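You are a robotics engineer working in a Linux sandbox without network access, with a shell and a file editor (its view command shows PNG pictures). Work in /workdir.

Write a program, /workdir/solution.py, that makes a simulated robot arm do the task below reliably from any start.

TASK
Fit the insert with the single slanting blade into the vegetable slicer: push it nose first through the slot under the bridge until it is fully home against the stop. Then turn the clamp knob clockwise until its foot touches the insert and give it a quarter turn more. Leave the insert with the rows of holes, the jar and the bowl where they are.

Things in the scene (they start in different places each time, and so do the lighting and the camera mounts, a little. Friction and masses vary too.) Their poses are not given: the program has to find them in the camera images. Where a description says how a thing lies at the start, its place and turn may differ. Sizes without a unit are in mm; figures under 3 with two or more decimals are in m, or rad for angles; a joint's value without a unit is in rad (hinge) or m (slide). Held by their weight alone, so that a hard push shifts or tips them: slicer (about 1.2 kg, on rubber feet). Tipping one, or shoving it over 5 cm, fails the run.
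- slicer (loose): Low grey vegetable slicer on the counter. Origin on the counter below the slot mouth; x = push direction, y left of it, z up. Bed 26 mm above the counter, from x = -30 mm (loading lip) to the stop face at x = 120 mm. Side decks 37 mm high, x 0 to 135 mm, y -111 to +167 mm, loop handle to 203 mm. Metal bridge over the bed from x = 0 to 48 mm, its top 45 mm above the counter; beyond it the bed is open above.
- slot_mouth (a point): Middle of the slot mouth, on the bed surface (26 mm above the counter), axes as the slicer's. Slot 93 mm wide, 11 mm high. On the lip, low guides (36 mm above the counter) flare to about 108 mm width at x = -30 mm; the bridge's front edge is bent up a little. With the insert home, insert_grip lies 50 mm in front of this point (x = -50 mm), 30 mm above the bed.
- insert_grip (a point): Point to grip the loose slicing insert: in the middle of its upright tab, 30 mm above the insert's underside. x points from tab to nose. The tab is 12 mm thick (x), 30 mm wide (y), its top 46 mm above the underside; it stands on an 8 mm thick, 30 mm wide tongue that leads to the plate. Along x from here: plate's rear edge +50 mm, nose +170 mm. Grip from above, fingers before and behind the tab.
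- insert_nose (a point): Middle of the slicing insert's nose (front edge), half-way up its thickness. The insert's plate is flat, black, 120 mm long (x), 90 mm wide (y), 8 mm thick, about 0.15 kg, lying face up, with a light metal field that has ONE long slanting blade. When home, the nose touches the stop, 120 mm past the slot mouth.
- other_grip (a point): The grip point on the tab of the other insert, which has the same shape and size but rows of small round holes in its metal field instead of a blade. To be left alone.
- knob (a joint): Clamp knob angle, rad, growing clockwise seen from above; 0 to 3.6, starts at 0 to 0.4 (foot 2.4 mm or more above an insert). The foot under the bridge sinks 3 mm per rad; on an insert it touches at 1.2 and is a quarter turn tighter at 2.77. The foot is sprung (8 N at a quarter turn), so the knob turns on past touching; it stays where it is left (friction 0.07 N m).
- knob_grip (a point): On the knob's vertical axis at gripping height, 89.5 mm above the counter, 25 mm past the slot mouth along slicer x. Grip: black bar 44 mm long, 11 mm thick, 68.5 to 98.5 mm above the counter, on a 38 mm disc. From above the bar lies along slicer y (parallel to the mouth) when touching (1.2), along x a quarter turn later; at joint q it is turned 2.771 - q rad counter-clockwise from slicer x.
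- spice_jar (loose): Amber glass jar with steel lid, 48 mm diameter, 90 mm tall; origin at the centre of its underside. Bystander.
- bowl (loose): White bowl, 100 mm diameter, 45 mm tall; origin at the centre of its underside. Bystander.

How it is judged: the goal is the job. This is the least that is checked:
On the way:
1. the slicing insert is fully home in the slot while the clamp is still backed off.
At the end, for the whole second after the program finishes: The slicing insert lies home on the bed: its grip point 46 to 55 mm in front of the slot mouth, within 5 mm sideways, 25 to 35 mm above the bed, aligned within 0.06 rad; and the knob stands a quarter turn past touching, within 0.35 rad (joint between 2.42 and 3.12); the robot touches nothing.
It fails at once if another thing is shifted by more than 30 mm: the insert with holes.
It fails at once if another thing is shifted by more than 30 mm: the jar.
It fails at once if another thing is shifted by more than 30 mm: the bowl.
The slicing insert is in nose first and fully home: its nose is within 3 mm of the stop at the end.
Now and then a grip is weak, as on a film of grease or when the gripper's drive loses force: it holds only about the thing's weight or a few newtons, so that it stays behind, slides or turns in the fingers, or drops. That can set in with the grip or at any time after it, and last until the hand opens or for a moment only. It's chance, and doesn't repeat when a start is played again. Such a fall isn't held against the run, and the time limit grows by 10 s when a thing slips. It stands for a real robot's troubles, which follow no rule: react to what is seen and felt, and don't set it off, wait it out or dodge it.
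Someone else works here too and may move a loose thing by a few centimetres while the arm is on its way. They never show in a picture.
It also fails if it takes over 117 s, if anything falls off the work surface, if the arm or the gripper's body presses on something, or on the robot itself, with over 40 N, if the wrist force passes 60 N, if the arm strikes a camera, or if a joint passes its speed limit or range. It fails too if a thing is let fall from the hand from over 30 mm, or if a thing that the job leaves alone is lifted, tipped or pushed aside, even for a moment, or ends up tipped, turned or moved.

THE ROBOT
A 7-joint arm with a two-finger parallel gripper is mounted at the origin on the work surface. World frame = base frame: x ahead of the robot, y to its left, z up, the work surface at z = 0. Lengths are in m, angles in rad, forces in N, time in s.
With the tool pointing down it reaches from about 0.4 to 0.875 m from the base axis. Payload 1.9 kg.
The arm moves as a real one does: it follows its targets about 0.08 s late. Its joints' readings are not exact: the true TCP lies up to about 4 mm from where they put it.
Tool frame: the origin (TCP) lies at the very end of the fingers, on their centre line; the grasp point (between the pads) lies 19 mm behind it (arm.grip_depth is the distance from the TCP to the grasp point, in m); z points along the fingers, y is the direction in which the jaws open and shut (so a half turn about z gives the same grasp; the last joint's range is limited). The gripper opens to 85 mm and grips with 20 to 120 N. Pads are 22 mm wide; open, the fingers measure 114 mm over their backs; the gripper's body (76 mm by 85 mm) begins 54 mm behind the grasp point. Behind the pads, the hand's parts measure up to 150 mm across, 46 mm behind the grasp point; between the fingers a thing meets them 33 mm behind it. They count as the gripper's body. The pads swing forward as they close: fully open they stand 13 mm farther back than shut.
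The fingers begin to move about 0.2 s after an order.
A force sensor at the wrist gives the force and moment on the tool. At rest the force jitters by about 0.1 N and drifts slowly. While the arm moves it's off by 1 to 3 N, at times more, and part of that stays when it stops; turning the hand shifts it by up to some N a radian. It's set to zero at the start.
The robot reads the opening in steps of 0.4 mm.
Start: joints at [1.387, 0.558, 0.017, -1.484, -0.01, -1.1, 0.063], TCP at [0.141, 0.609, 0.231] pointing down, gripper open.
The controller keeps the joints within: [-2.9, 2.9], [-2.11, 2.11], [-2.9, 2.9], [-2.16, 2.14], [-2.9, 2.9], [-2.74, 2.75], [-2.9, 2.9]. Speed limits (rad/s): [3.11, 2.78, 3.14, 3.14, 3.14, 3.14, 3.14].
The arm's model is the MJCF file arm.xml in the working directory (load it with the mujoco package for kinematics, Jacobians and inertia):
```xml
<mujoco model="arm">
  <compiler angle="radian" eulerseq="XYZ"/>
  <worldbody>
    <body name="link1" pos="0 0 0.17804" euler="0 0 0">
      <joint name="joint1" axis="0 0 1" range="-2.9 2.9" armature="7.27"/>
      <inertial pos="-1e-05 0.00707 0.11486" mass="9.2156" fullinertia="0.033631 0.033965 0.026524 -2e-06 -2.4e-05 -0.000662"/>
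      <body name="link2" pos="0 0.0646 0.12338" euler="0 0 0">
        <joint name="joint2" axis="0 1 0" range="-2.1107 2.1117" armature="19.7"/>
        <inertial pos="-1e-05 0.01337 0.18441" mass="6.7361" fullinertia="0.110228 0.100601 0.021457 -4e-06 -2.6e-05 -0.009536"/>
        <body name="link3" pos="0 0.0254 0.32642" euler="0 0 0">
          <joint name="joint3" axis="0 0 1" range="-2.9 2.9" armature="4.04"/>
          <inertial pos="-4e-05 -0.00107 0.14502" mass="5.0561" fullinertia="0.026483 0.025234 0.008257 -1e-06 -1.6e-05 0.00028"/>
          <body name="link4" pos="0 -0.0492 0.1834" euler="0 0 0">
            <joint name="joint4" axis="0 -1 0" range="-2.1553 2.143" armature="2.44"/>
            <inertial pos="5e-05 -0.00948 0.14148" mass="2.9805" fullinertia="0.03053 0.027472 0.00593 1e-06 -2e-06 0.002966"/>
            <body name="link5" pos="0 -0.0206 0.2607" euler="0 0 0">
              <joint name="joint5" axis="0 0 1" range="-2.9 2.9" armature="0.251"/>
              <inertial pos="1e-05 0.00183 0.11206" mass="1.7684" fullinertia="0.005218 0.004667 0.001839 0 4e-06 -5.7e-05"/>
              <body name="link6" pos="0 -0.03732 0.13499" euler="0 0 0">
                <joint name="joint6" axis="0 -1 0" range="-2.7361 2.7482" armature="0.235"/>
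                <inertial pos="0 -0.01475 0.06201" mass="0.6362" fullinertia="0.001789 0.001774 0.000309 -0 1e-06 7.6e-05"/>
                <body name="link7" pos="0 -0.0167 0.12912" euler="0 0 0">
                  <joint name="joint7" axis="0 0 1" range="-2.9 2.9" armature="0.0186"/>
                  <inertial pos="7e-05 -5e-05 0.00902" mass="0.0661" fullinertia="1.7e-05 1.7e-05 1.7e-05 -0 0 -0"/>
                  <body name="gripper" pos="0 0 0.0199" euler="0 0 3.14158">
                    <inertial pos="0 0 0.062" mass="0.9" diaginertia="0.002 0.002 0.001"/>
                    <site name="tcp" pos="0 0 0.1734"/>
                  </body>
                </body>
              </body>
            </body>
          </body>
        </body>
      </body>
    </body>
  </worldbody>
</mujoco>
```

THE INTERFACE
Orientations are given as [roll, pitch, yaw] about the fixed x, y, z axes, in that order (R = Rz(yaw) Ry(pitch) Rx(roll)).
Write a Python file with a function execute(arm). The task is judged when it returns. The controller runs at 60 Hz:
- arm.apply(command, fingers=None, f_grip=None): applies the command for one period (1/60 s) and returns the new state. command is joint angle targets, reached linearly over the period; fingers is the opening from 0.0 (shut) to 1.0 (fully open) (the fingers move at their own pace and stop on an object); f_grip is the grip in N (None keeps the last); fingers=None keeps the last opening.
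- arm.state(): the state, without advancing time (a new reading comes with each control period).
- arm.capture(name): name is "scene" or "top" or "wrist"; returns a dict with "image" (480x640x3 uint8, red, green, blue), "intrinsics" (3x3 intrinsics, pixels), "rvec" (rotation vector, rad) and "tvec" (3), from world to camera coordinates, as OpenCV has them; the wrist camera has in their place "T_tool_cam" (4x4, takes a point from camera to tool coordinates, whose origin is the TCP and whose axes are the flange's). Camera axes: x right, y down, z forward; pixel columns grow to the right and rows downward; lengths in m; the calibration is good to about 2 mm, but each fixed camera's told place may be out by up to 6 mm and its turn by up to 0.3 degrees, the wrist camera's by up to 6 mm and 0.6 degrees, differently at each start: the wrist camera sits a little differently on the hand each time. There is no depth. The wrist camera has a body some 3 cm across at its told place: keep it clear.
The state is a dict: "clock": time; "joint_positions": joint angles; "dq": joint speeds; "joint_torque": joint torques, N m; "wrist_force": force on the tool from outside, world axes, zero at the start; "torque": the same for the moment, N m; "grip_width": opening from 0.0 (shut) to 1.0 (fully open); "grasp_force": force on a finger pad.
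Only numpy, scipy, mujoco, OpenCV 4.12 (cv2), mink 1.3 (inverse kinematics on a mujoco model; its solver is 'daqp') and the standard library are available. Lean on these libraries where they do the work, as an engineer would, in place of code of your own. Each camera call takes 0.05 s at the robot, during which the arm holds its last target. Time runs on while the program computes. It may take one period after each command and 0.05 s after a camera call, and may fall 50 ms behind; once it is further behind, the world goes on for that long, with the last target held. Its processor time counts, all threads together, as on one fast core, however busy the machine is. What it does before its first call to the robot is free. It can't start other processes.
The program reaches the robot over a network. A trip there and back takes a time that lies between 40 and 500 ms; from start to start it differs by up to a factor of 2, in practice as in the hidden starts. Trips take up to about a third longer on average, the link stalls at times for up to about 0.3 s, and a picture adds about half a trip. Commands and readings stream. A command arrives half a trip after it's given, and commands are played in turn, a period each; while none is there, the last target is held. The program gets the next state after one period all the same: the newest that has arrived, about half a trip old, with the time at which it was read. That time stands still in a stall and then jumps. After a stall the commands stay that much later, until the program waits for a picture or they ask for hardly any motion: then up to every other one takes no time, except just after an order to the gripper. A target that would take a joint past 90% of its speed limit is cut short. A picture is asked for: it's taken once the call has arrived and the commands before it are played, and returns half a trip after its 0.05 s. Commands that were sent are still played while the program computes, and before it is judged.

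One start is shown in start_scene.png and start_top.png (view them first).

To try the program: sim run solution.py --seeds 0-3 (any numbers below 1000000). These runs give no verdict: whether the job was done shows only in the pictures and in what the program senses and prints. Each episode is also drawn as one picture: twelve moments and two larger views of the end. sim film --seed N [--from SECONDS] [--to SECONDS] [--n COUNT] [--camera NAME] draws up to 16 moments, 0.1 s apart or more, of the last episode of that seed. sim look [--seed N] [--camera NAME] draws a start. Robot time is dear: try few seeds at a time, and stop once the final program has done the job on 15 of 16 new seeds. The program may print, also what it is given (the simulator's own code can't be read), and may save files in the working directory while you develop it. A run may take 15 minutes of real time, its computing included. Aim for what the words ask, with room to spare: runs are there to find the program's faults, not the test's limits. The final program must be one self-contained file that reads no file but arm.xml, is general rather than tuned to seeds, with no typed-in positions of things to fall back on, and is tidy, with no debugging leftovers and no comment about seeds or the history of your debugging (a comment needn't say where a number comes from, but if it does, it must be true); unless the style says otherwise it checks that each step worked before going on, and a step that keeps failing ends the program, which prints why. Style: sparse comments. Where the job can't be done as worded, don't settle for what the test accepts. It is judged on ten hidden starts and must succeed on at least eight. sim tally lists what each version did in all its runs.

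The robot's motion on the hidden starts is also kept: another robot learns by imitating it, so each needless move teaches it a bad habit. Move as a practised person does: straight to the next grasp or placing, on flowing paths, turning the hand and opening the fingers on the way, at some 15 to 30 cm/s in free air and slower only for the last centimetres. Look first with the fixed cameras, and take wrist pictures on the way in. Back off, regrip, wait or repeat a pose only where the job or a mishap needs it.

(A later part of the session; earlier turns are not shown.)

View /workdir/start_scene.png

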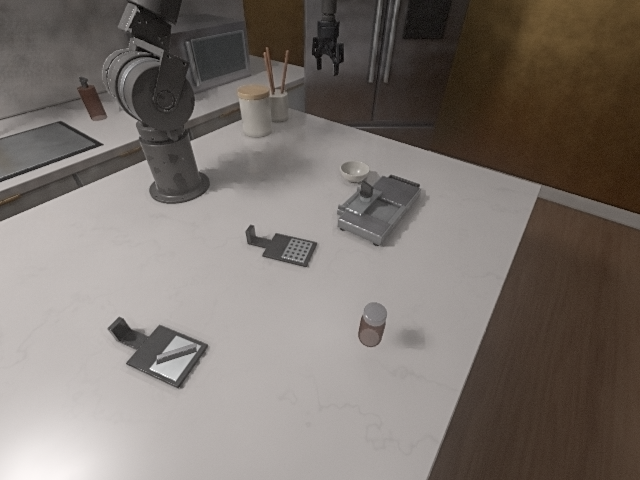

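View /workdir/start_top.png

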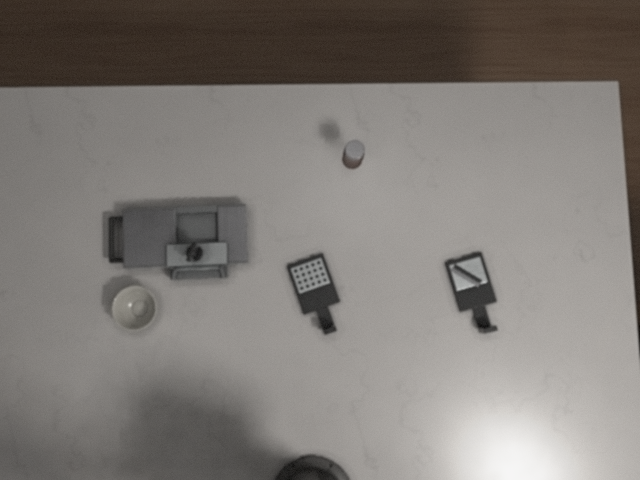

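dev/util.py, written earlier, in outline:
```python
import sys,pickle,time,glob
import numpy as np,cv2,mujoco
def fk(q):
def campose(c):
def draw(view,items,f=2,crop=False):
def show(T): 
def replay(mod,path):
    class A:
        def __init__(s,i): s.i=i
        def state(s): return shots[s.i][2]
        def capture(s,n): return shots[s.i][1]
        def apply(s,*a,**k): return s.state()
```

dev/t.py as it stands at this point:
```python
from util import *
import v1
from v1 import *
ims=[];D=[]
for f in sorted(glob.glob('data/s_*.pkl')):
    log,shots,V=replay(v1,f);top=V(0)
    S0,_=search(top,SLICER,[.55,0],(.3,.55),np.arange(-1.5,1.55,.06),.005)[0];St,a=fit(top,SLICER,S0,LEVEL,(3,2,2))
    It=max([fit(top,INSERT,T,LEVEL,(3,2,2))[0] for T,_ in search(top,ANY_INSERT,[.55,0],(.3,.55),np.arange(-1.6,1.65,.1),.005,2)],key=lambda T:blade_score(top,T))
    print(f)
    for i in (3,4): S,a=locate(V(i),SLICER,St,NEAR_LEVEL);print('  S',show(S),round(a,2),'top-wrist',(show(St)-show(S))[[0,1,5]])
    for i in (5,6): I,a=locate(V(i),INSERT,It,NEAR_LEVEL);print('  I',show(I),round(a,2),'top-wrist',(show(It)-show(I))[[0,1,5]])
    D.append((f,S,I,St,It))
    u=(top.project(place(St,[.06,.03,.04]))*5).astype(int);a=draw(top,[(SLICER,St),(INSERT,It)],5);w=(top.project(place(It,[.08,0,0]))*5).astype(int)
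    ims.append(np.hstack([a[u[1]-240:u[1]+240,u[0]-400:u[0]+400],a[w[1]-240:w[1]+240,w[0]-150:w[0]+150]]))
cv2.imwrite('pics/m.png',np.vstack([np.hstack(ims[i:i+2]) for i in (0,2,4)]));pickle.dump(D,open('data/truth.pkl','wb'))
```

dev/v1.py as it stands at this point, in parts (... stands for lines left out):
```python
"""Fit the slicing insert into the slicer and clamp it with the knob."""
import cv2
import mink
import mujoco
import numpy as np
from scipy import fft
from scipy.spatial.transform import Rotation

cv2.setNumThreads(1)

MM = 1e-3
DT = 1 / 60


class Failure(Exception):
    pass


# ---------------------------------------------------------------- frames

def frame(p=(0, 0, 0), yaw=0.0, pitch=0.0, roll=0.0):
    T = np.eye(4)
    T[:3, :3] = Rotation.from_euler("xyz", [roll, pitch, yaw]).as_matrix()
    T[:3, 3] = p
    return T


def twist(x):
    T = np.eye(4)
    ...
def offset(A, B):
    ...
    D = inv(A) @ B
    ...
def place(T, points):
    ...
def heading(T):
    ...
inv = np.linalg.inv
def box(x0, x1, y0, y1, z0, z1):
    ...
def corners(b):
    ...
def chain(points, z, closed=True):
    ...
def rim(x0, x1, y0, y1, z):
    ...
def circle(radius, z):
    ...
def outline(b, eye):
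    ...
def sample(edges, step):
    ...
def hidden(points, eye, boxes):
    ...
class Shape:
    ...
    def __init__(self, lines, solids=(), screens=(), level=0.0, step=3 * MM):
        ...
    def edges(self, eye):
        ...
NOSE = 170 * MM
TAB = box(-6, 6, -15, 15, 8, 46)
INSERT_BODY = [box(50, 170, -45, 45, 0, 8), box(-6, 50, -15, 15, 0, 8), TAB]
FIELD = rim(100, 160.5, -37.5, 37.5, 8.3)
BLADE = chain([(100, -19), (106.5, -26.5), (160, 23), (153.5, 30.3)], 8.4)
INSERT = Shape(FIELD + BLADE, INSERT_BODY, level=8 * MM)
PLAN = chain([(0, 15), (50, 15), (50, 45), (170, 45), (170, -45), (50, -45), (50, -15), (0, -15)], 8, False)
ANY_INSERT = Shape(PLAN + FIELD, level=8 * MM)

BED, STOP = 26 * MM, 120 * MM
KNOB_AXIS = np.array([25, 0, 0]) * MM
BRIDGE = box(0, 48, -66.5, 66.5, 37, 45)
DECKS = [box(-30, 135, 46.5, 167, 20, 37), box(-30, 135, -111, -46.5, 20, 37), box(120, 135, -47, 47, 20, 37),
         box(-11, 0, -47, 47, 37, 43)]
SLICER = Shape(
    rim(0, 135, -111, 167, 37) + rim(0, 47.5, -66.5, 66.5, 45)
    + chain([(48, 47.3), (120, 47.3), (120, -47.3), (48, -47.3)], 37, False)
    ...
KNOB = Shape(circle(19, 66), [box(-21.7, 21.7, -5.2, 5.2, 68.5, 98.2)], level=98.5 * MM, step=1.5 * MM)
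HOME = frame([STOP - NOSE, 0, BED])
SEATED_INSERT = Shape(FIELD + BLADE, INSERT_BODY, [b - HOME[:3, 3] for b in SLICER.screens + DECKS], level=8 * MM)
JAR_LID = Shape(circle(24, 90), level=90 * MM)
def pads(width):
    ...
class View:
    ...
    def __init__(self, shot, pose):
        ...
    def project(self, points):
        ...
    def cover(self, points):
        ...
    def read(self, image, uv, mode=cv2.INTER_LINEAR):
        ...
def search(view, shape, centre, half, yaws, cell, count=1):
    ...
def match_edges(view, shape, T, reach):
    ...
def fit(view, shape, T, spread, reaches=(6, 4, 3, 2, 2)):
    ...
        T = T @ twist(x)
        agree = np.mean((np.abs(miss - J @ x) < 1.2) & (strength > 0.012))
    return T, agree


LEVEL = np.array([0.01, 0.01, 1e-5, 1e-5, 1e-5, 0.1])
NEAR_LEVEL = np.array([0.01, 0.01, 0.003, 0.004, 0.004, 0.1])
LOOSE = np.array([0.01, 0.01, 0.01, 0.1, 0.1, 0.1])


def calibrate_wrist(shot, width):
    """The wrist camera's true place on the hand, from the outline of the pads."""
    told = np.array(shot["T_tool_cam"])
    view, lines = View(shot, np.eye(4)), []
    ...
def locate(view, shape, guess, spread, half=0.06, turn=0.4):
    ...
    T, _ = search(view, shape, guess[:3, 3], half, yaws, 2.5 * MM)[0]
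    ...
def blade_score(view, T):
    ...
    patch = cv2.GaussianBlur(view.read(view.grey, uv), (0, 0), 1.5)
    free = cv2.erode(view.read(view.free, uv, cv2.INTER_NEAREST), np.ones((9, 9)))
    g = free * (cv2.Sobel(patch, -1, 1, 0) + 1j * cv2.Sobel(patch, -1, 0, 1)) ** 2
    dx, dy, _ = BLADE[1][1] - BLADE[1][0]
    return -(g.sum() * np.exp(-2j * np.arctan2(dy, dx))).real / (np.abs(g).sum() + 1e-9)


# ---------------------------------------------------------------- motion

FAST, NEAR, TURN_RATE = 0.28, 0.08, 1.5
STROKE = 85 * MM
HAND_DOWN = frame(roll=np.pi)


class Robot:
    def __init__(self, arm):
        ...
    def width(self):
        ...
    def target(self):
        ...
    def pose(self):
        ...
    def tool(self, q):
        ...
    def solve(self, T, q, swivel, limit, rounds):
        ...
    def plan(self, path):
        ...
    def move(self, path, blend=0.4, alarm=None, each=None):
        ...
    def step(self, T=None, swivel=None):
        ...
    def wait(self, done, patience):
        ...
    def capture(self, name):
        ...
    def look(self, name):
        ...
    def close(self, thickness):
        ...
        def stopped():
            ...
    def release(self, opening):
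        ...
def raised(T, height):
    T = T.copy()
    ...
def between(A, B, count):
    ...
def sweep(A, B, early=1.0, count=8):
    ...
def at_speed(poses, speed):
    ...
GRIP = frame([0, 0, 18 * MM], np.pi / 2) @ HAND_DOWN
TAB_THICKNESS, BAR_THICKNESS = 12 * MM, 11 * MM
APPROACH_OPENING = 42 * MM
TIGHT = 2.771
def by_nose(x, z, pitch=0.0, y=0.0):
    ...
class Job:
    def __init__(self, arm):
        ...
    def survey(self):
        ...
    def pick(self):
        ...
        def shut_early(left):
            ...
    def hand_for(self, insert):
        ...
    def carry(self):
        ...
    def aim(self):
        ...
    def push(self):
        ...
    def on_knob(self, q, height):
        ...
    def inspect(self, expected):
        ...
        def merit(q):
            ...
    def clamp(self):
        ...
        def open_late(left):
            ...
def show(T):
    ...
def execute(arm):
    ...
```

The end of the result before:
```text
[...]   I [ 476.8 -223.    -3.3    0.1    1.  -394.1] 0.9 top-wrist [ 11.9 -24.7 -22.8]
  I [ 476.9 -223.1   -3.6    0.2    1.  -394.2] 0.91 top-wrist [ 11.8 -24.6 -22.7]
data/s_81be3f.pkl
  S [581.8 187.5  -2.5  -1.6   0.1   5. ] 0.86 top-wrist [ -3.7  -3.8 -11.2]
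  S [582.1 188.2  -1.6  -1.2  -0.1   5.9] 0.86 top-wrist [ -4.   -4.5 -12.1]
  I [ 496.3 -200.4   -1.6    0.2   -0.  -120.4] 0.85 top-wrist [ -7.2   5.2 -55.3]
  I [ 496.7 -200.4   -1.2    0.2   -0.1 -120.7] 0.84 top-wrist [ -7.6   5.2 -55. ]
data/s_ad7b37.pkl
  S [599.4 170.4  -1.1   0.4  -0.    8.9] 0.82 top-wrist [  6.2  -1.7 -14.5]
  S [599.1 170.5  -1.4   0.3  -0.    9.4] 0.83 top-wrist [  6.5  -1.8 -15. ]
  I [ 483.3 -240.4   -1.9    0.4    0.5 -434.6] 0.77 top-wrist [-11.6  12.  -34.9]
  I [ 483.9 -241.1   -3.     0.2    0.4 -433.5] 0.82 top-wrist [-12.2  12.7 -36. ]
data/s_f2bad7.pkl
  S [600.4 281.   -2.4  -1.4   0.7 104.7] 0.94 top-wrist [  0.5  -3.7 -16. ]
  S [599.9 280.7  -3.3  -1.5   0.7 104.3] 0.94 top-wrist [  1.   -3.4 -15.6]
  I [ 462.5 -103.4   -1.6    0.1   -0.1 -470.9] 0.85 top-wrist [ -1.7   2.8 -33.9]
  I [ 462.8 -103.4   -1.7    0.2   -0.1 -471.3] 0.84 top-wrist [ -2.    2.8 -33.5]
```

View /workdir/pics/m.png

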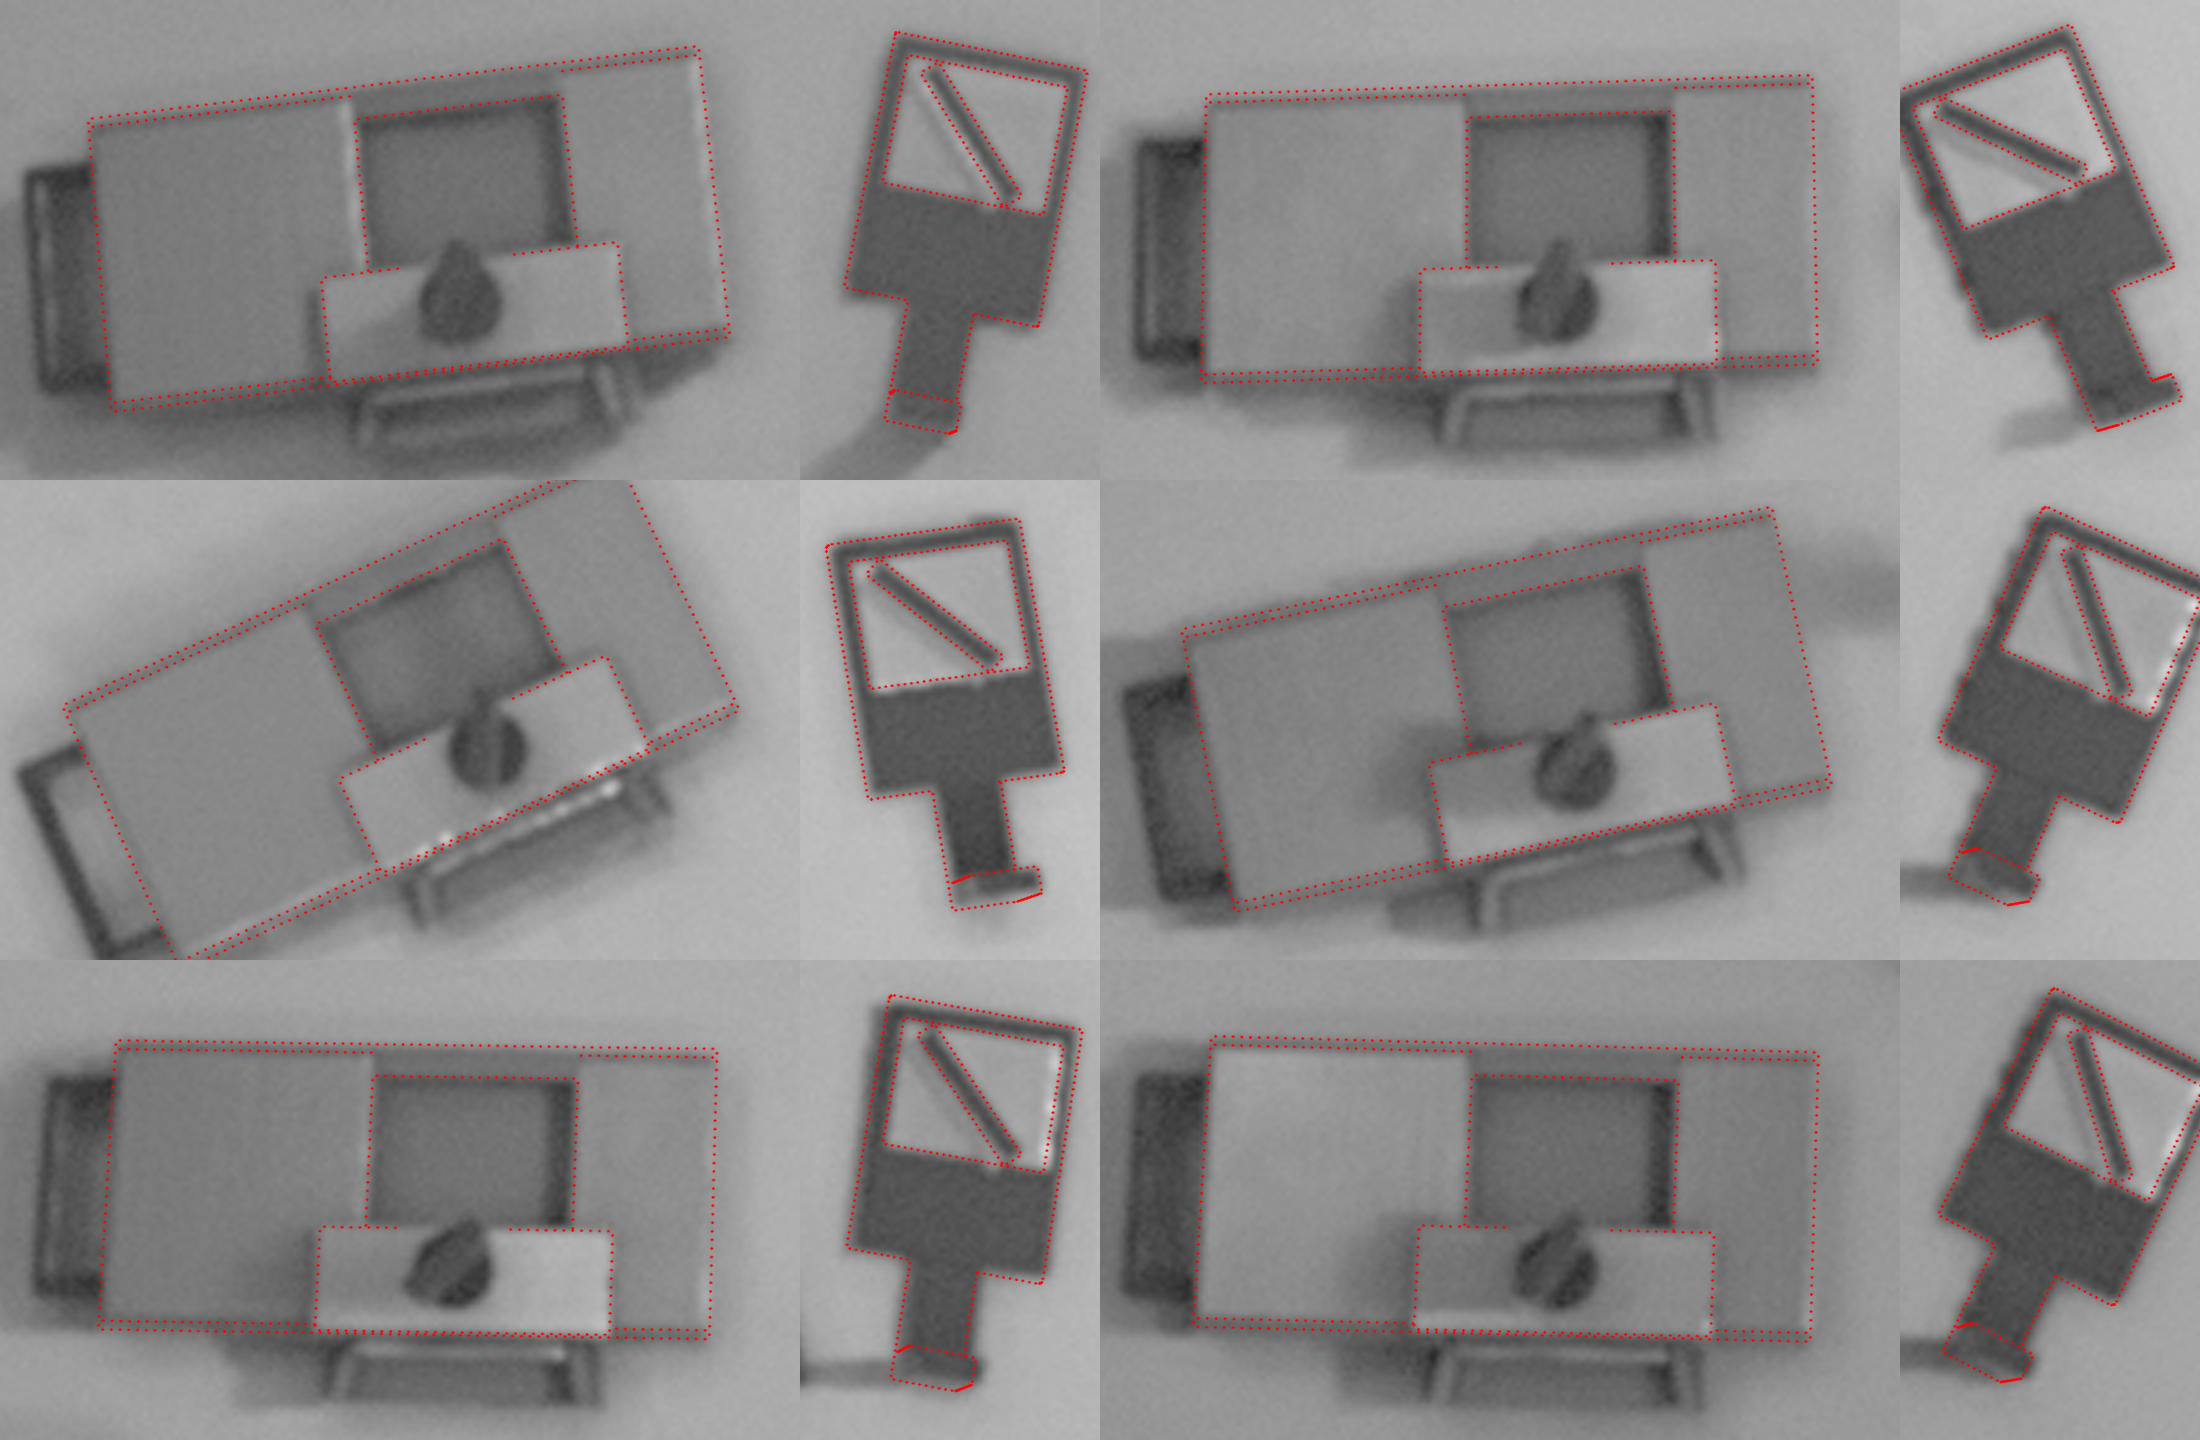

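```bash
cd /workdir; cat > dev/t.py <<'E'
from util import *
import v1
from v1 import *
log,shots,V=replay(v1,'data/r_c18e4a.pkl');top=V(4);w=V(3);E=top.tool@inv(GRIP)
T,a=fit(w,INSERT,E,np.array([.002,.005,.005,.02,.02,.01]),(16,12,8,5,3,2,2));print(show(E),show(T))
for y in (-.03,0,.03):
    s,a=fit(top,INSERT,T@frame(yaw=y),LEVEL,(6,4,3,2,2,2));print(show(s),a)
u=(top.project(place(s,[.15,0,0]))*8).astype(int);cv2.imwrite('pics/m.png',draw(top,[(INSERT,s)],8)[u[1]-400:u[1]+400,u[0]-400:u[0]+400])
# per-edge slope residuals for wrist views of the insert, and bundle of the insert's dimensions
from scipy.optimize import least_squares
D=pickle.load(open('data/truth.pkl','rb'))
for f,S,I,St,It in D:
    log,shots,V=replay(v1,f);v=V(6);r=[]
    for sh in (INSERT,Shape(FIELD+BLADE),Shape(FIELD),Shape([],INSERT_BODY),Shape(FIELD,[TAB])):
        T,a=fit(v,sh,I,NEAR_LEVEL,(4,3,2,2));r.append(T[2,3]*1e3)
    print(f,'S z %.1f'%(S[2,3]*1e3),np.round(r,1),np.round([np.median(match_edges(v,Shape([e],step=.001),I,3)[0]) for e in FIELD+BLADE],1), np.round([np.median(match_edges(v,Shape([e],step=.001),I,3)[0]) for e in rim(50,170,-45,45,8)+rim(50,170,-45,45,0)[2:3]],1))
E
python dev/t.py 2>&1 | grep -v Warn
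```

View /workdir/pics/m.png

```text
[384.  166.7  51.2  -1.3   2.4 -46.2] [386.3 164.6  55.2  -3.1   8.7 -48.5]
[389.  167.6  55.2  -3.3   8.6 -71. ] 0.9803921568627451
[389.  167.1  55.2  -3.2   8.6 -67.4] 0.98046875
[389.  166.7  55.2  -3.2   8.7 -65. ] 0.98046875
data/s_32ba3f.pkl S z -2.1 [-4.3 -3.6 -3.6 -2.1 -1. ] [-0.  -0.5  0.1 -0.1  0.1 -0.7 -1.4  0. ] [ 0.4  0.3 -1.4 -0.3  0.1]
data/s_5fbf52.pkl S z -1.3 [-0.9 -1.3 -1.4 -1.4 -0.2] [ 0.5 -0.5  0.1  0.4  1.6 -0.7 -1.1 -0.3] [ 1.5  0.5 -0.9 -0.5  0.7]
data/s_680990.pkl S z -1.2 [-1.3 -1.5 -1.6 -1.6 -0.6] [ 0.7 -0.6  0.1  0.2  1.3 -0.9 -1.2 -0.1] [ 1.5  0.4 -2.1 -0.7  0.3]
data/s_72cfea.pkl S z -3.0 [-3.7 -3.8 -3.8 -4.  -3.2] [-0.1 -0.1  0.3  0.1  0.4 -0.7 -0.9 -0.1] [ 0.6  0.7 -0.7 -0.7 -0. ]
data/s_81be3f.pkl S z -1.6 [-1.4 -2.3 -2.3 -1.7 -0.9] [ 0.8 -0.5  0.   0.8  1.7 -0.7 -1.4 -0.2] [ 1.8  0.4 -1.3 -0.2  0.5]
data/s_ad7b37.pkl S z -1.4 [-4.1 -2.9 -2.9 -2.  -1. ] [ 0.1 -0.4  0.1  0.   0.6 -0.7 -1.2 -0.2] [ 1.1  0.6 -0.8  0.2  0.6]
data/s_f2bad7.pkl S z -3.3 [-1.9 -2.6 -2.6 -2.2 -1.2] [ 0.8 -0.4  0.1  0.5  1.6 -0.7 -1.2 -0.3] [ 1.7  0.6 -0.8 -0.5  0.6]
```

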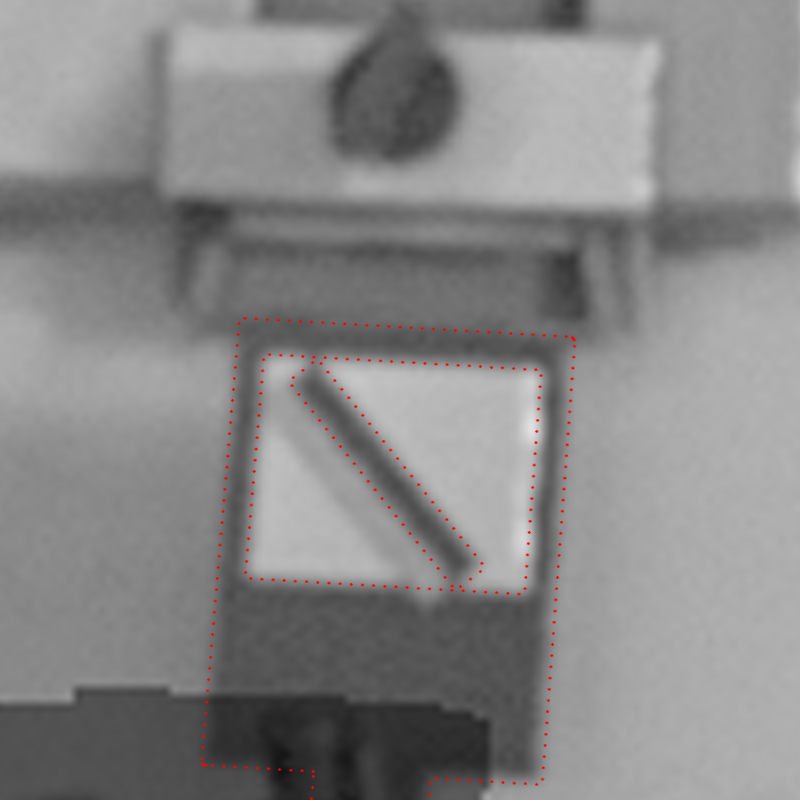

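```bash
cd /workdir; python - <<'E'
s=open('dev/v1.py').read()
s=s[:s.index("# ---------------------------------------------------------------- motion")]
s=s.replace('''class Failure(Exception):
    pass
''','''class Failure(Exception):
    """Ends the program."""


class Mishap(Exception):
    """A step went wrong and can be tried again."""
''')
s+='''def best_fit(view, starts, spread):
    return max((fit(view, INSERT, T, spread, (16, 12, 8, 5, 3, 2, 2)) for T in starts), key=lambda f: f[1])


def locate_tilted(view, guess):
    """Find the insert when either end of it may rest on something."""
    starts, pose = [], view.pose
    heights = (0, 12 * MM, 26 * MM, 40 * MM)
    for tail, nose in itertools.product(heights, heights):
        plane = guess @ frame([0, 0, tail], pitch=np.arcsin((tail - nose) / NOSE))
        view.pose = inv(plane) @ pose
        T, score = search(view, INSERT, np.zeros(3), 0.05, np.arange(-0.3, 0.31, 0.06), 3 * MM)[0]
        starts.append((score, plane @ T))
    view.pose = pose
    starts.sort(key=lambda s: -s[0])
    return best_fit(view, [T @ frame(roll=roll) for _, T in starts[:4] for roll in (-0.12, 0, 0.12)], LOOSE)


def knob_angle(view, slicer, expected):
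    """The knob's joint value; the bar looks the same every half turn, so the one nearest to expected."""
    def merit(q):
        miss, strength, _ = match_edges(view, KNOB, slicer @ frame(KNOB_AXIS, TIGHT - q), 4)
        return np.sum(np.minimum(strength / 0.06, 1) * np.exp(-miss ** 2 / 12)) / max(len(miss), 1)

    q = max(expected + np.arange(-1.5, 1.55, 0.1), key=merit)
    start = slicer @ frame(KNOB_AXIS, TIGHT - q)
    T, agree = fit(view, KNOB, start, LEVEL * [0.1, 0.1, 1, 1, 1, 1], (6, 4, 3, 2))
    print('   knob', q, offset(start, T) * 1e3, agree) #D
    return q - offset(start, T)[5], agree


# ---------------------------------------------------------------- motion

FAST, NEAR, TURN_RATE = 0.28, 0.08, 1.5
STROKE = 85 * MM
HAND_DOWN = frame(roll=np.pi)


class Robot:
    def __init__(self, arm):
        self.model = mujoco.MjModel.from_xml_path("arm.xml")
        self.data, self.config = mujoco.MjData(self.model), mink.Configuration(self.model)
        self.reach = mink.FrameTask("tcp", "site", 1.0, 0.3)
        self.posture = mink.PostureTask(self.model, [0, 0, 1e-3, 0, 0, 0, 0])
        self.planning_limit = mink.ConfigurationLimit(self.model, 1.0, 0.06)
        self.running_limit = mink.ConfigurationLimit(self.model, 1.0, 0.02)
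        self.arm, self.state = arm, arm.state()
        self.q = np.array(self.state["joint_positions"])
        self.opening, self.grip = STROKE, 60
        self.mount, self.lag = None, 0.3
        self.floor = 0.0  # the counter's height according to the joint readings

    @property
    def width(self):
        return self.state["grip_width"] * STROKE

    @property
    def force(self):
        return np.array(self.state["wrist_force"])

    @property
    def target(self):
        return self.tool(self.q)

    @property
    def pose(self):
        return self.tool(self.state["joint_positions"])

    def tool(self, q):
        self.data.qpos[:] = q
        mujoco.mj_kinematics(self.model, self.data)
        T = np.eye(4)
        T[:3, :3], T[:3, 3] = self.data.site("tcp").xmat.reshape(3, 3), self.data.site("tcp").xpos
        return T

    def solve(self, T, q, swivel, limit, rounds):
        self.config.update(q)
        self.reach.set_target(mink.SE3.from_matrix(T))
        self.posture.set_target(np.full(7, swivel))
        for _ in range(rounds):
            dq = mink.solve_ik(self.config, [self.reach, self.posture], 1.0, "daqp", 1e-8, limits=[limit])
            self.config.integrate_inplace(dq * min(1, 0.3 / (np.abs(dq).max() + 1e-9)), 1.0)
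            if np.abs(dq).max() < 2e-3:
                break
        return self.config.q.copy()

    def joints_for(self, T, q):
        """Joints for a tool pose, swivelling the elbow only as far as the limits demand; None if out of reach."""
        q = self.solve(T, q, 0.0, self.planning_limit, 20)
        return q if np.abs(offset(T, self.tool(q))).max() < 2 * MM else None

    def plan(self, path):
        """Times and rows of x, y, z, roll, pitch, yaw and elbow swivel for a path of (tool pose, speed) pairs."""
        def row(T, q):
            return np.r_[T[:3, 3], Rotation.from_matrix((T @ HAND_DOWN)[:3, :3]).as_euler("xyz"), q[2]]

        q, times, rows = self.q, [0.0], [row(self.target, self.q)]
        for T, speed in path:
            before, q = q, self.joints_for(T, q)
            if q is None:
                raise Failure(f"the hand cannot reach {T[:3, 3].round(3)} at the turn it needs")
            rows.append(row(T, q))
            rows[-1][5] = np.unwrap([rows[-2][5], rows[-1][5]])[1]
            change = rows[-1] - rows[-2]
            times.append(times[-1] + max(np.linalg.norm(change[:3]) / speed, np.abs(change[3:6]).max() / TURN_RATE,
                                         np.abs(q - before).max() / 1.8, 1e-3))
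        return np.array(times), np.array(rows)

    def move(self, path, blend=0.4, alarm=None, each=None):
        """Follow a path with rounded corners. Brakes and returns False on alarm(); each() is told the time left."""
        times, rows = self.plan(path)
        window = np.hanning(int(blend / DT) + 2)
        clock = np.arange(-len(window), times[-1] / DT + len(window)) * DT
        track = np.array([np.convolve(np.interp(clock, times, c), window / window.sum(), "valid") for c in rows.T]).T
        at, rate, alarmed = 2.0, 1.0, False
        while at < len(track) - 1 and rate > 0:
            at = min(at + rate, len(track) - 1)
            i = min(int(at), len(track) - 2)
            x, y, z, roll, pitch, yaw, swivel = track[i] + (at - i) * (track[i + 1] - track[i])
            self.q = self.solve(frame([x, y, z], yaw, pitch, roll) @ HAND_DOWN, self.q, swivel, self.running_limit, 2)
            if each and not alarmed:
                each((len(track) - at) * DT)
            self.step()
            alarmed = alarmed or bool(alarm and alarm())
            rate -= alarmed * DT / 0.15
        return not alarmed

    def step(self):
        self.state = self.arm.apply(self.q, fingers=self.opening / STROKE, f_grip=self.grip)

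    def wait(self, patience, done=lambda: False):
        for _ in range(round(patience / DT)):
            if done():
                return True
            self.step()
        return False

    def capture(self, name):
        shot = self.arm.capture(name)
        before, self.state = self.state, self.arm.state()
        self.lag = (self.lag + np.clip(self.state["clock"] - before["clock"], 0.15, 0.8)) / 2
        return shot

    def wrist_view(self):
        self.wait(0.08)
        view = View(self.capture("wrist"), self.pose @ self.mount)
        y, tip = self.width / MM / 2, pads(self.width / MM)[0][1, 2] / MM
        for part in (box(-11.5, 11.5, y - 1, y + 13, tip - 40, tip), box(-18, 18, y - 3, y + 16, -70, tip - 33),
                     box(-8, 8, y, y + 32, -70, tip - 40), box(-18, 18, 0, 70, -90, -72)):
            for side in (1, -1):
                view.cover(place(self.pose, corners(part) * [1, side, 1]))
        return view

    def top_view(self):
        shot = self.capture("top")
        view = View(shot, frame([0, 0, self.floor]) @ inv(twist(np.r_[np.ravel(shot["tvec"]), np.ravel(shot["rvec"])])))
        y = self.width / MM / 2 + 15
        view.cover(place(self.pose, np.r_[corners(box(-40, 40, -68, 68, -170, -70)), corners(box(-14, 14, -y, y, -70, 0))]))
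        joints, disc = self.data.xpos[1:], np.array([a for a, _ in circle(60, 0)])
        for a, b in zip(joints, joints[1:]):
            view.cover(np.r_[a + disc, b + disc])
        return view

    def grasp(self, T, thickness, grip):
        """Come down along the fingers onto T and shut them; tells whether they hold something of that thickness."""
        rest, widths, self.grip = self.force[2], [], grip

        def shut_on_arrival(left):
            if left < 0.25:
                self.opening = 0.0

        def stopped():
            widths.append((self.state["clock"], self.width))
            earlier = [w for t, w in widths if t < self.state["clock"] - 0.07]
            pressing = self.state["grasp_force"] > 2 or self.width < thickness + 2 * MM
            return pressing and earlier and abs(earlier[-1] - self.width) < 0.3 * MM

        path = [(T @ frame([0, 0, -0.04]), 0.18), (T @ frame([0, 0, -0.015]), 0.13), (T, NEAR)]
        if not self.move(path, 0.3, lambda: self.opening > 0 and self.force[2] - rest > 10, shut_on_arrival):
            return False
        self.wait(3.0, stopped)
        return abs(self.width - thickness) < 3 * MM

    def release(self, opening):
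        self.opening, clear = opening, min(self.width + 4 * MM, opening - 2 * MM)
        if not self.wait(3.0, lambda: self.width > clear and self.state["grasp_force"] < 1):
            raise Failure("the fingers do not open")


def raised(T, height):
    T = T.copy()
    T[2, 3] = max(T[2, 3], height)
    return T


def levelled(T, height):
    return frame([T[0, 3], T[1, 3], height], heading(T))


def sweep(A, B, early=1.0, count=8):
    """Poses on an arc about the base from A to B; with early > 1 the radius changes sooner."""
    a, b = complex(*A[:2, 3]), complex(*B[:2, 3])
    poses = []
    for u in np.arange(1, count + 1) / count:
        T = A @ twist(offset(A, B) * u)
        p = (abs(b) + (abs(a) - abs(b)) * (1 - u) ** early) * np.exp(1j * (np.angle(a) + np.angle(b / a) * u))
        T[:2, 3] = p.real, p.imag
        poses.append(T)
    return poses


# ---------------------------------------------------------------- the job

GRIP = frame([0, 0, 18 * MM], np.pi / 2) @ HAND_DOWN
TAB_THICKNESS, BAR_THICKNESS = 12 * MM, 11 * MM
WIDE, NARROW = 42 * MM, 25 * MM  # beside the knob only the narrow opening keeps the knuckles clear of it
LOOK_HEIGHT, CARRY_HEIGHT = 0.115, 0.075
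WAITING = -45 * MM
SLIDING = BED + 1 * MM
COUNTER_MIDDLE, COUNTER_HALF = np.array([0.55, 0, 0]), (0.3, 0.55)


def by_nose(x, z, pitch=0.0):
    """The insert's pose in the slicer's frame with the lower edge of its nose at x and z."""
    return frame([x, 0, z], pitch=pitch) @ frame([-NOSE, 0, 0])


def clearance(insert, point):
    """Distance in plan from a point to the rectangle around the insert."""
    x, y, _ = place(inv(insert), point)
    return np.hypot(max(-x, x - NOSE, 0), max(abs(y) - 45 * MM, 0))


class Job:
    def __init__(self, arm):
        self.robot = Robot(arm)
        self.slicer = self.insert = self.other = self.jar = None
        self.held = None  # the insert's pose in the tool frame
        self.knob = 0.2
        self.first_place = None

    def run(self):
        self.survey()
        self.retry("fitting the insert", self.fit_insert, self.find_insert_again)
        self.retry("turning the knob", self.turn_knob, lambda: None)

    @staticmethod
    def retry(name, step, recover):
        for attempt in range(4):
            try:
                if attempt:
                    recover()
                return step()
            except Mishap as mishap:
                print(f"{name}: {mishap}")
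        raise Failure(f"{name} kept failing")

    def survey(self):
        robot = self.robot
        top = robot.top_view()
        robot.mount, agree = calibrate_wrist(robot.capture("wrist"), STROKE / MM)
        print('calib', agree, robot.lag) #D
        if agree < 0.6:
            raise Failure("the wrist camera does not show the finger pads")
        T, _ = search(top, SLICER, COUNTER_MIDDLE, COUNTER_HALF, np.arange(-1.5, 1.55, 0.06), 5 * MM)[0]
        self.slicer, agree = fit(top, SLICER, T, LEVEL, (3, 2, 2))
        found = search(top, ANY_INSERT, COUNTER_MIDDLE, COUNTER_HALF, np.arange(-1.6, 1.65, 0.1), 5 * MM, 2)
        self.other, self.insert = sorted((fit(top, INSERT, T, LEVEL, (3, 2, 2))[0] for T, _ in found),
                                         key=lambda T: blade_score(top, T))
        self.jar = search(top, JAR_LID, COUNTER_MIDDLE, COUNTER_HALF, [0], 3 * MM)[0][0][:3, 3]
        print('survey', show(self.slicer), agree, show(self.insert), blade_score(top, self.insert)) #D
        if agree < 0.4 or blade_score(top, self.insert) < 0.5:
            raise Failure("the slicer or the insert with the blade is not in the top picture")

    def fit_insert(self):
        self.pick()
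        depth = self.nose(self.robot.target)[0] if self.in_mouth(self.insert) else WAITING
        for _ in range(3):
            if depth < 15 * MM:
                self.carry()
                depth = self.aim()
            if self.push(depth):
                break
            print("the insert jammed; drawing it back")
            depth = WAITING
        else:
            raise Failure("the insert keeps jamming in the slot")
        self.robot.release(NARROW)
        self.insert = self.robot.target @ self.held
        self.rise_over_knob()
        if not self.inspect():
            raise Mishap("the insert is not home")

    def nose(self, tool):
        return place(inv(self.slicer) @ tool @ self.held, [NOSE, 0, 0])

    def in_mouth(self, insert):
        x, y, z = place(inv(self.slicer) @ insert, [NOSE, 0, 0])
        return x > -30 * MM and abs(y) < 15 * MM and abs(z - BED) < 8 * MM

    def move_insert(self, path, blend, alarm=lambda: False):
        robot = self.robot

        def lost():
            return robot.width < TAB_THICKNESS / 2

        done = robot.move([(T @ inv(self.held), speed) for T, speed in path], blend, lambda: lost() or alarm())
        if lost():
            self.insert = robot.pose @ self.held
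            raise Mishap("the insert slipped out of the fingers")
        return done

    def pick(self):
        robot, first = self.robot, self.first_place is None
        by_slicer = not first and place(inv(self.slicer) @ self.insert, [NOSE, 0, 0])[0] > -30 * MM
        ahead = 0.015 if first else 0.04
        above = levelled(self.insert, 0) @ frame([ahead, 0, 0]) @ GRIP
        above = raised(above, LOOK_HEIGHT + (0 if first else 0.03))
        path = [] if robot.target[2, 3] > 0.1 else [(raised(robot.target, 0.1), 0.2)]
        start = path[-1][0] if path else robot.target
        robot.opening = NARROW if path else WIDE
        robot.move(path + [(T, FAST) for T in sweep(start, above)], 0.6)

        view = robot.wrist_view()
        guess = levelled(self.insert, robot.floor)
        T, agree = locate(view, INSERT, guess, NEAR_LEVEL)
        print('insert', show(T), agree, blade_score(view, T), 'moved', offset(guess, T) * 1e3) #D
        if not first:
            tilted, better = locate_tilted(view, guess)
            print('tilted', show(tilted), better) #D
            if better > agree + 0.08:
                T, agree = tilted, better
        if agree < 0.5 or blade_score(view, T) < 0.4:
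            raise Mishap("the insert with the blade is not below the hand")
        self.insert = T
        if first:
            self.first_place = T
            robot.floor = self.slicer[2, 3] = T[2, 3]
        if by_slicer:
            S, agree = locate(view, SLICER, self.slicer, NEAR_LEVEL, 0.02, 0.08)
            print('slicer by wrist', show(S), agree) #D
            if agree > 0.5:
                self.slicer = S
        robot.opening = NARROW if self.in_mouth(T) else WIDE
        if not robot.grasp(T @ GRIP, TAB_THICKNESS, 60):
            raise Mishap("the fingers missed the tab")
        # The pads square the tab up and centre it between them.
        self.held = inv(GRIP)
        self.held[[0, 2], 3] = (inv(robot.pose) @ T)[[0, 2], 3]
        print('closed', robot.width, robot.state['clock'], show(inv(self.held))) #D

    def carry(self):
        """Bring the insert to wait in front of the slot, nose down a little if the arm is short of room."""
        start = self.robot.target @ self.held
        lean = np.clip((0.41 - np.hypot(*(self.slicer @ by_nose(WAITING, 0))[:2, 3])) / 0.4, 0, 0.12)
        waiting = self.slicer @ by_nose(WAITING, 0.052, lean)
        if self.in_mouth(start):
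            depth = self.nose(self.robot.target)[0]
            out = [(self.slicer @ by_nose(x, SLIDING), NEAR) for x in np.linspace(depth, min(depth, -0.02), 4)]
            self.move_insert(out + [(waiting, NEAR)], 0.3)
            return
        route = sweep(start, waiting, 2.5, 10)
        height = CARRY_HEIGHT
        for point, radius, top in ((self.jar, 0.024, 0.09), (place(self.slicer, KNOB_AXIS), 0.022, 0.099)):
            if min(clearance(T, point) for T in route) < radius + 0.025:
                height = max(height, top + 0.02)
        print('carry height', height, 'lean', lean) #D
        route = [raised(start, height - 0.02)] + [raised(T, height) for T in route[:-1]]
        if height > CARRY_HEIGHT:
            route.append(raised(waiting, height - 0.02))
        self.move_insert([(T, FAST) for T in route + [waiting]], 0.5)

    def aim(self):
        """Check the hold, then measure insert and slot in one top picture so that the camera's errors cancel."""
        robot = self.robot
        wrist, top = robot.wrist_view(), robot.top_view()
        expected = robot.pose @ self.held
        if robot.width < TAB_THICKNESS / 2:
            self.insert = expected
            raise Mishap("the insert slipped out of the fingers")
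        self.slicer, agree = locate(top, SLICER, levelled(self.slicer, robot.floor), LEVEL)
        print('slicer', show(self.slicer), agree, robot.state['clock']) #D
        if agree < 0.35:
            raise Failure("the slicer is no longer in the top picture")

        T, agree = best_fit(wrist, [expected], IN_HAND)
        if agree < 0.7:
            slips = itertools.product((0, -0.008, -0.016, -0.024), (0, 0.12, 0.24), (-0.15, 0, 0.15))
            T, agree = best_fit(wrist, [expected @ frame([0, 0, 0.03 + z], 0, pitch, roll) @ frame([0, 0, -0.03])
                                        for z, pitch, roll in slips], LOOSE)
        _, _, slide, roll, pitch, _ = offset(expected, T)
        print('in hand', offset(expected, T) * 1e3, agree) #D
        if agree < 0.45:
            raise Failure("the wrist picture does not show how the insert lies in the fingers")
        if slide < -4.5 * MM or abs(roll) > 0.05 or abs(pitch) > 0.06:
            self.held = inv(robot.pose) @ T
            self.put_down()
            raise Mishap("the insert moved in the fingers")

        seen, agree = fit(top, INSERT, expected, LEVEL, (8, 6, 4, 3, 2, 2, 2))
        print('top', offset(expected, seen) * 1e3, agree) #D
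        if agree < 0.5:
            raise Failure("the top picture does not show the insert in the hand")
        self.held = inv(robot.pose) @ seen
        return WAITING

    def put_down(self):
        robot = self.robot
        start = robot.target @ self.held
        spot = self.slicer @ by_nose(WAITING - 0.005, 0)
        taken = min(clearance(spot, p) for p in place(self.other, sample(PLAN, 0.01)[0])) < 0.02
        if taken or robot.joints_for(spot @ GRIP, robot.q) is None:
            spot = self.first_place
            route = [raised(T, CARRY_HEIGHT) for T in sweep(start, spot)]
        else:
            route = []
        self.insert = spot
        self.move_insert([(T, FAST) for T in route] + [(raised(spot, robot.floor + 0.03), 0.15),
                                                       (raised(spot, robot.floor + 0.003), 0.06)], 0.3)

    def push(self, depth):
        """Slide the insert in from the given depth until the stop is felt; False if it jams before."""
        robot = self.robot
        rest, least, reached = robot.force, np.inf, -np.inf
        recent = collections.deque([0.0], 4)

        def blocked():
            nonlocal least, reached
            recent.append((rest - robot.force) @ self.slicer[:3, 0])
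            resistance, reached = np.mean(recent), self.nose(robot.pose)[0]
            if reached > STOP - 6 * MM:
                least = min(least, resistance)
            return resistance > min(JAM_FORCE, least + STOP_FORCE)

        path = [(depth, SLIDING, 0.04)]
        if depth < 0:
            path = [(-0.024, BED + 0.012, 0.1), (-0.016, SLIDING, 0.06), (0.008, SLIDING, 0.045)]
        path += [(x, SLIDING, NEAR) for x in np.linspace(0.02, STOP - 0.009, 5) if x > depth]
        if depth < STOP - 0.003:
            path.append((STOP - 0.0025, SLIDING, 0.03))
        path.append((STOP + 0.006, SLIDING, 1.5 * MM / robot.lag))
        if self.move_insert([(self.slicer @ by_nose(x, z), speed) for x, z, speed in path], 0.25, blocked):
            robot.wait(robot.lag, blocked)
        print('pushed', reached * 1e3, np.mean(recent), least, robot.state['clock']) #D
        return reached > STOP - 6 * MM

    def find_insert_again(self):
        robot = self.robot
        robot.release(max(NARROW, robot.width + 6 * MM))
        top = robot.top_view()
        found = search(top, ANY_INSERT, levelled(self.insert, 0)[:3, 3], 0.2, heading(self.insert) + np.arange(-1.2, 1.25, 0.08), 4 * MM, 3)
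        print('again', [(show(T), s, blade_score(top, T)) for T, s in found]) #D
        for T, score in found:
            if score > 0.25 and blade_score(top, T) > 0.5:
                self.insert = T
                break

    def on_knob(self, q, height):
        return self.slicer @ frame(KNOB_AXIS + [0, 0, height], TIGHT - q) @ HAND_DOWN

    def rise_over_knob(self):
        robot = self.robot

        def open_when_clear(_):
            if robot.target[2, 3] > 0.085:
                robot.opening = max(WIDE, robot.opening)

        path = [(raised(robot.target, LOOK_HEIGHT), 0.18), (self.on_knob(self.knob, 0.14), FAST)]
        robot.move(path, 0.4, each=open_when_clear)

    def inspect(self):
        """From above the knob: update the slicer's pose and the knob's angle, and tell whether the insert is home."""
        view = self.robot.wrist_view()
        self.slicer, slicer_agrees = locate(view, SLICER, self.slicer, NEAR_LEVEL)
        self.knob, knob_agrees = knob_angle(view, self.slicer, self.knob)
        T, agree = fit(view, SEATED_INSERT, self.slicer @ HOME, LEVEL, (10, 6, 3, 2, 2))
        print('inspect', show(self.slicer), slicer_agrees, 'insert', offset(self.slicer @ HOME, T) * 1e3, agree, 'knob', self.knob) #D
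        if slicer_agrees < 0.45 or knob_agrees < 0.45:
            raise Failure("the slicer and its knob are not below the hand")
        return agree > 0.5 and offset(self.slicer @ HOME, T)[0] > -2.3 * MM

    def turn_knob(self):
        robot = self.robot
        gripped = robot.grasp(self.on_knob(self.knob, 0.077), BAR_THICKNESS, 30)

        def slipping():
            if abs(robot.width - BAR_THICKNESS) > 4 * MM:
                return True
            turned = heading(inv(self.on_knob(self.knob, 0)) @ robot.pose)
            self.knob += turned
            return False

        if gripped:
            path = [(self.on_knob(q, 0.077), FAST) for q in np.linspace(self.knob, TIGHT, 7)[1:]]
            if robot.move(path, 0.4, slipping):
                self.knob = TIGHT
        robot.release(max(WIDE, robot.width + 10 * MM))
        self.rise_over_knob()
        if not self.inspect():
            raise Failure("the insert is no longer home")
        if abs(self.knob - TIGHT) > 0.15:
            raise Mishap(f"the knob stands at {self.knob:.2f} rad")


def execute(arm):
    try:
        Job(arm).run()
        print("done: the insert is home and clamped")
    except Failure as failure:
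        print(f"stopped: {failure}")
def show(T): return np.r_[T[:3, 3] * 1e3, Rotation.from_matrix(T[:3, :3]).as_euler('xyz') * 1e3].round(1) #D
np.set_printoptions(precision=2, suppress=True, linewidth=160) #D
'''
s=s.replace("import cv2\n","import collections\nimport itertools\n\nimport cv2\n",1)
s=s.replace("LOOSE = np","IN_HAND = np.array([0.002, 0.005, 0.005, 0.02, 0.02, 0.01])\nLOOSE = np")
s=s.replace("KNOB_AXIS = np","TIGHT = 2.771  # knob angle a quarter turn past touching, with the bar along the slicer's x\nKNOB_AXIS = np")
s=s.replace("COUNTER_MIDDLE, COUNTER_HALF = ","JAM_FORCE, STOP_FORCE = 4.5, 2.0\nCOUNTER_MIDDLE, COUNTER_HALF = ")
open('dev/main.py','w').write(s)
E
cat > dev/build.sh <<'E'
cd /workdir; grep -v '#D$' dev/main.py > solution.py; cat dev/main.py dev/tail.py > dev/run.py
E
sh dev/build.sh
cat > dev/feas.py <<'E'
from util import *
import main
from main import *
rng=np.random.default_rng(0)
class A:
    def __init__(s): s.q=np.array([1.387,.558,.017,-1.484,-.01,-1.1,.063]);s.Q=[]
    def state(s): return dict(joint_positions=s.q,clock=len(s.Q)/60,grip_width=.14,wrist_force=np.zeros(3),grasp_force=0)
    def apply(s,q,**k): s.q=q.copy();s.Q.append(s.q);return s.state()
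main.print=lambda *a: H.append(a[1]) if a[0]=='carry height' else None
H=[];res=[]
for n in range(int(sys.argv[1])):
    while 1:
        sx,sy=rng.uniform(.5,.73),rng.uniform(.02,.33)
        if .545<np.hypot(sx,sy)<.73: break
    while 1:
        ix,iy=rng.uniform(.35,.56),rng.uniform(-.43,-.01)
        if .42<np.hypot(ix,iy)<.62 and iy<sy-.2: break
    a=A();j=Job(a);r=j.robot;j.slicer=frame([sx,sy,0],rng.uniform(-.08,.5));I=frame([ix,iy,0],rng.uniform(-.55,.7));j.jar=np.array([rng.uniform(.69,.8),rng.uniform(-.15,-.03),0]);j.held=inv(GRIP)
    st='view'
    try:
        r.move([(T,FAST) for T in sweep(r.target,raised(I@frame([.015,0,0])@GRIP,.115))],.6);st='grasp';r.move([(I@GRIP,.15)]);st='carry';j.carry();st='push';j.push(WAITING);st='knob';j.rise_over_knob()
        r.move([(j.on_knob(0,.077),.15)]);r.move([(j.on_knob(q,.077),FAST) for q in np.linspace(0,TIGHT,7)[1:]])
        Q=np.array(a.Q);res.append(np.r_[np.abs(np.diff(Q,axis=0)).max()*60,np.abs(np.diff(Q,2,axis=0)).max()*3600,Q[:,2].min(),Q[:,2].max(),Q[:,3].min(),Q[:,6].min(),len(Q)/60])
    except Failure as e: print(st,show(j.slicer)[[0,1,5]],show(I)[[0,1,5]])
res=np.array(res);print(len(res),res.min(0),res.max(0),np.median(res,0),np.unique(H,return_counts=True))
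E
time python dev/feas.py 150
```

```text
150 [ 1.5   7.17 -0.9   0.02 -2.11 -2.85 15.53] [ 1.61 12.18 -0.    0.39 -1.88 -2.23 18.88] [ 1.52  7.26 -0.1   0.02 -2.1  -2.7  16.99] (array([0.07, 0.11, 0.12]), array([118,  15,  17]))

real	1m29.253s
user	1m29.266s
sys	0m0.350s
```

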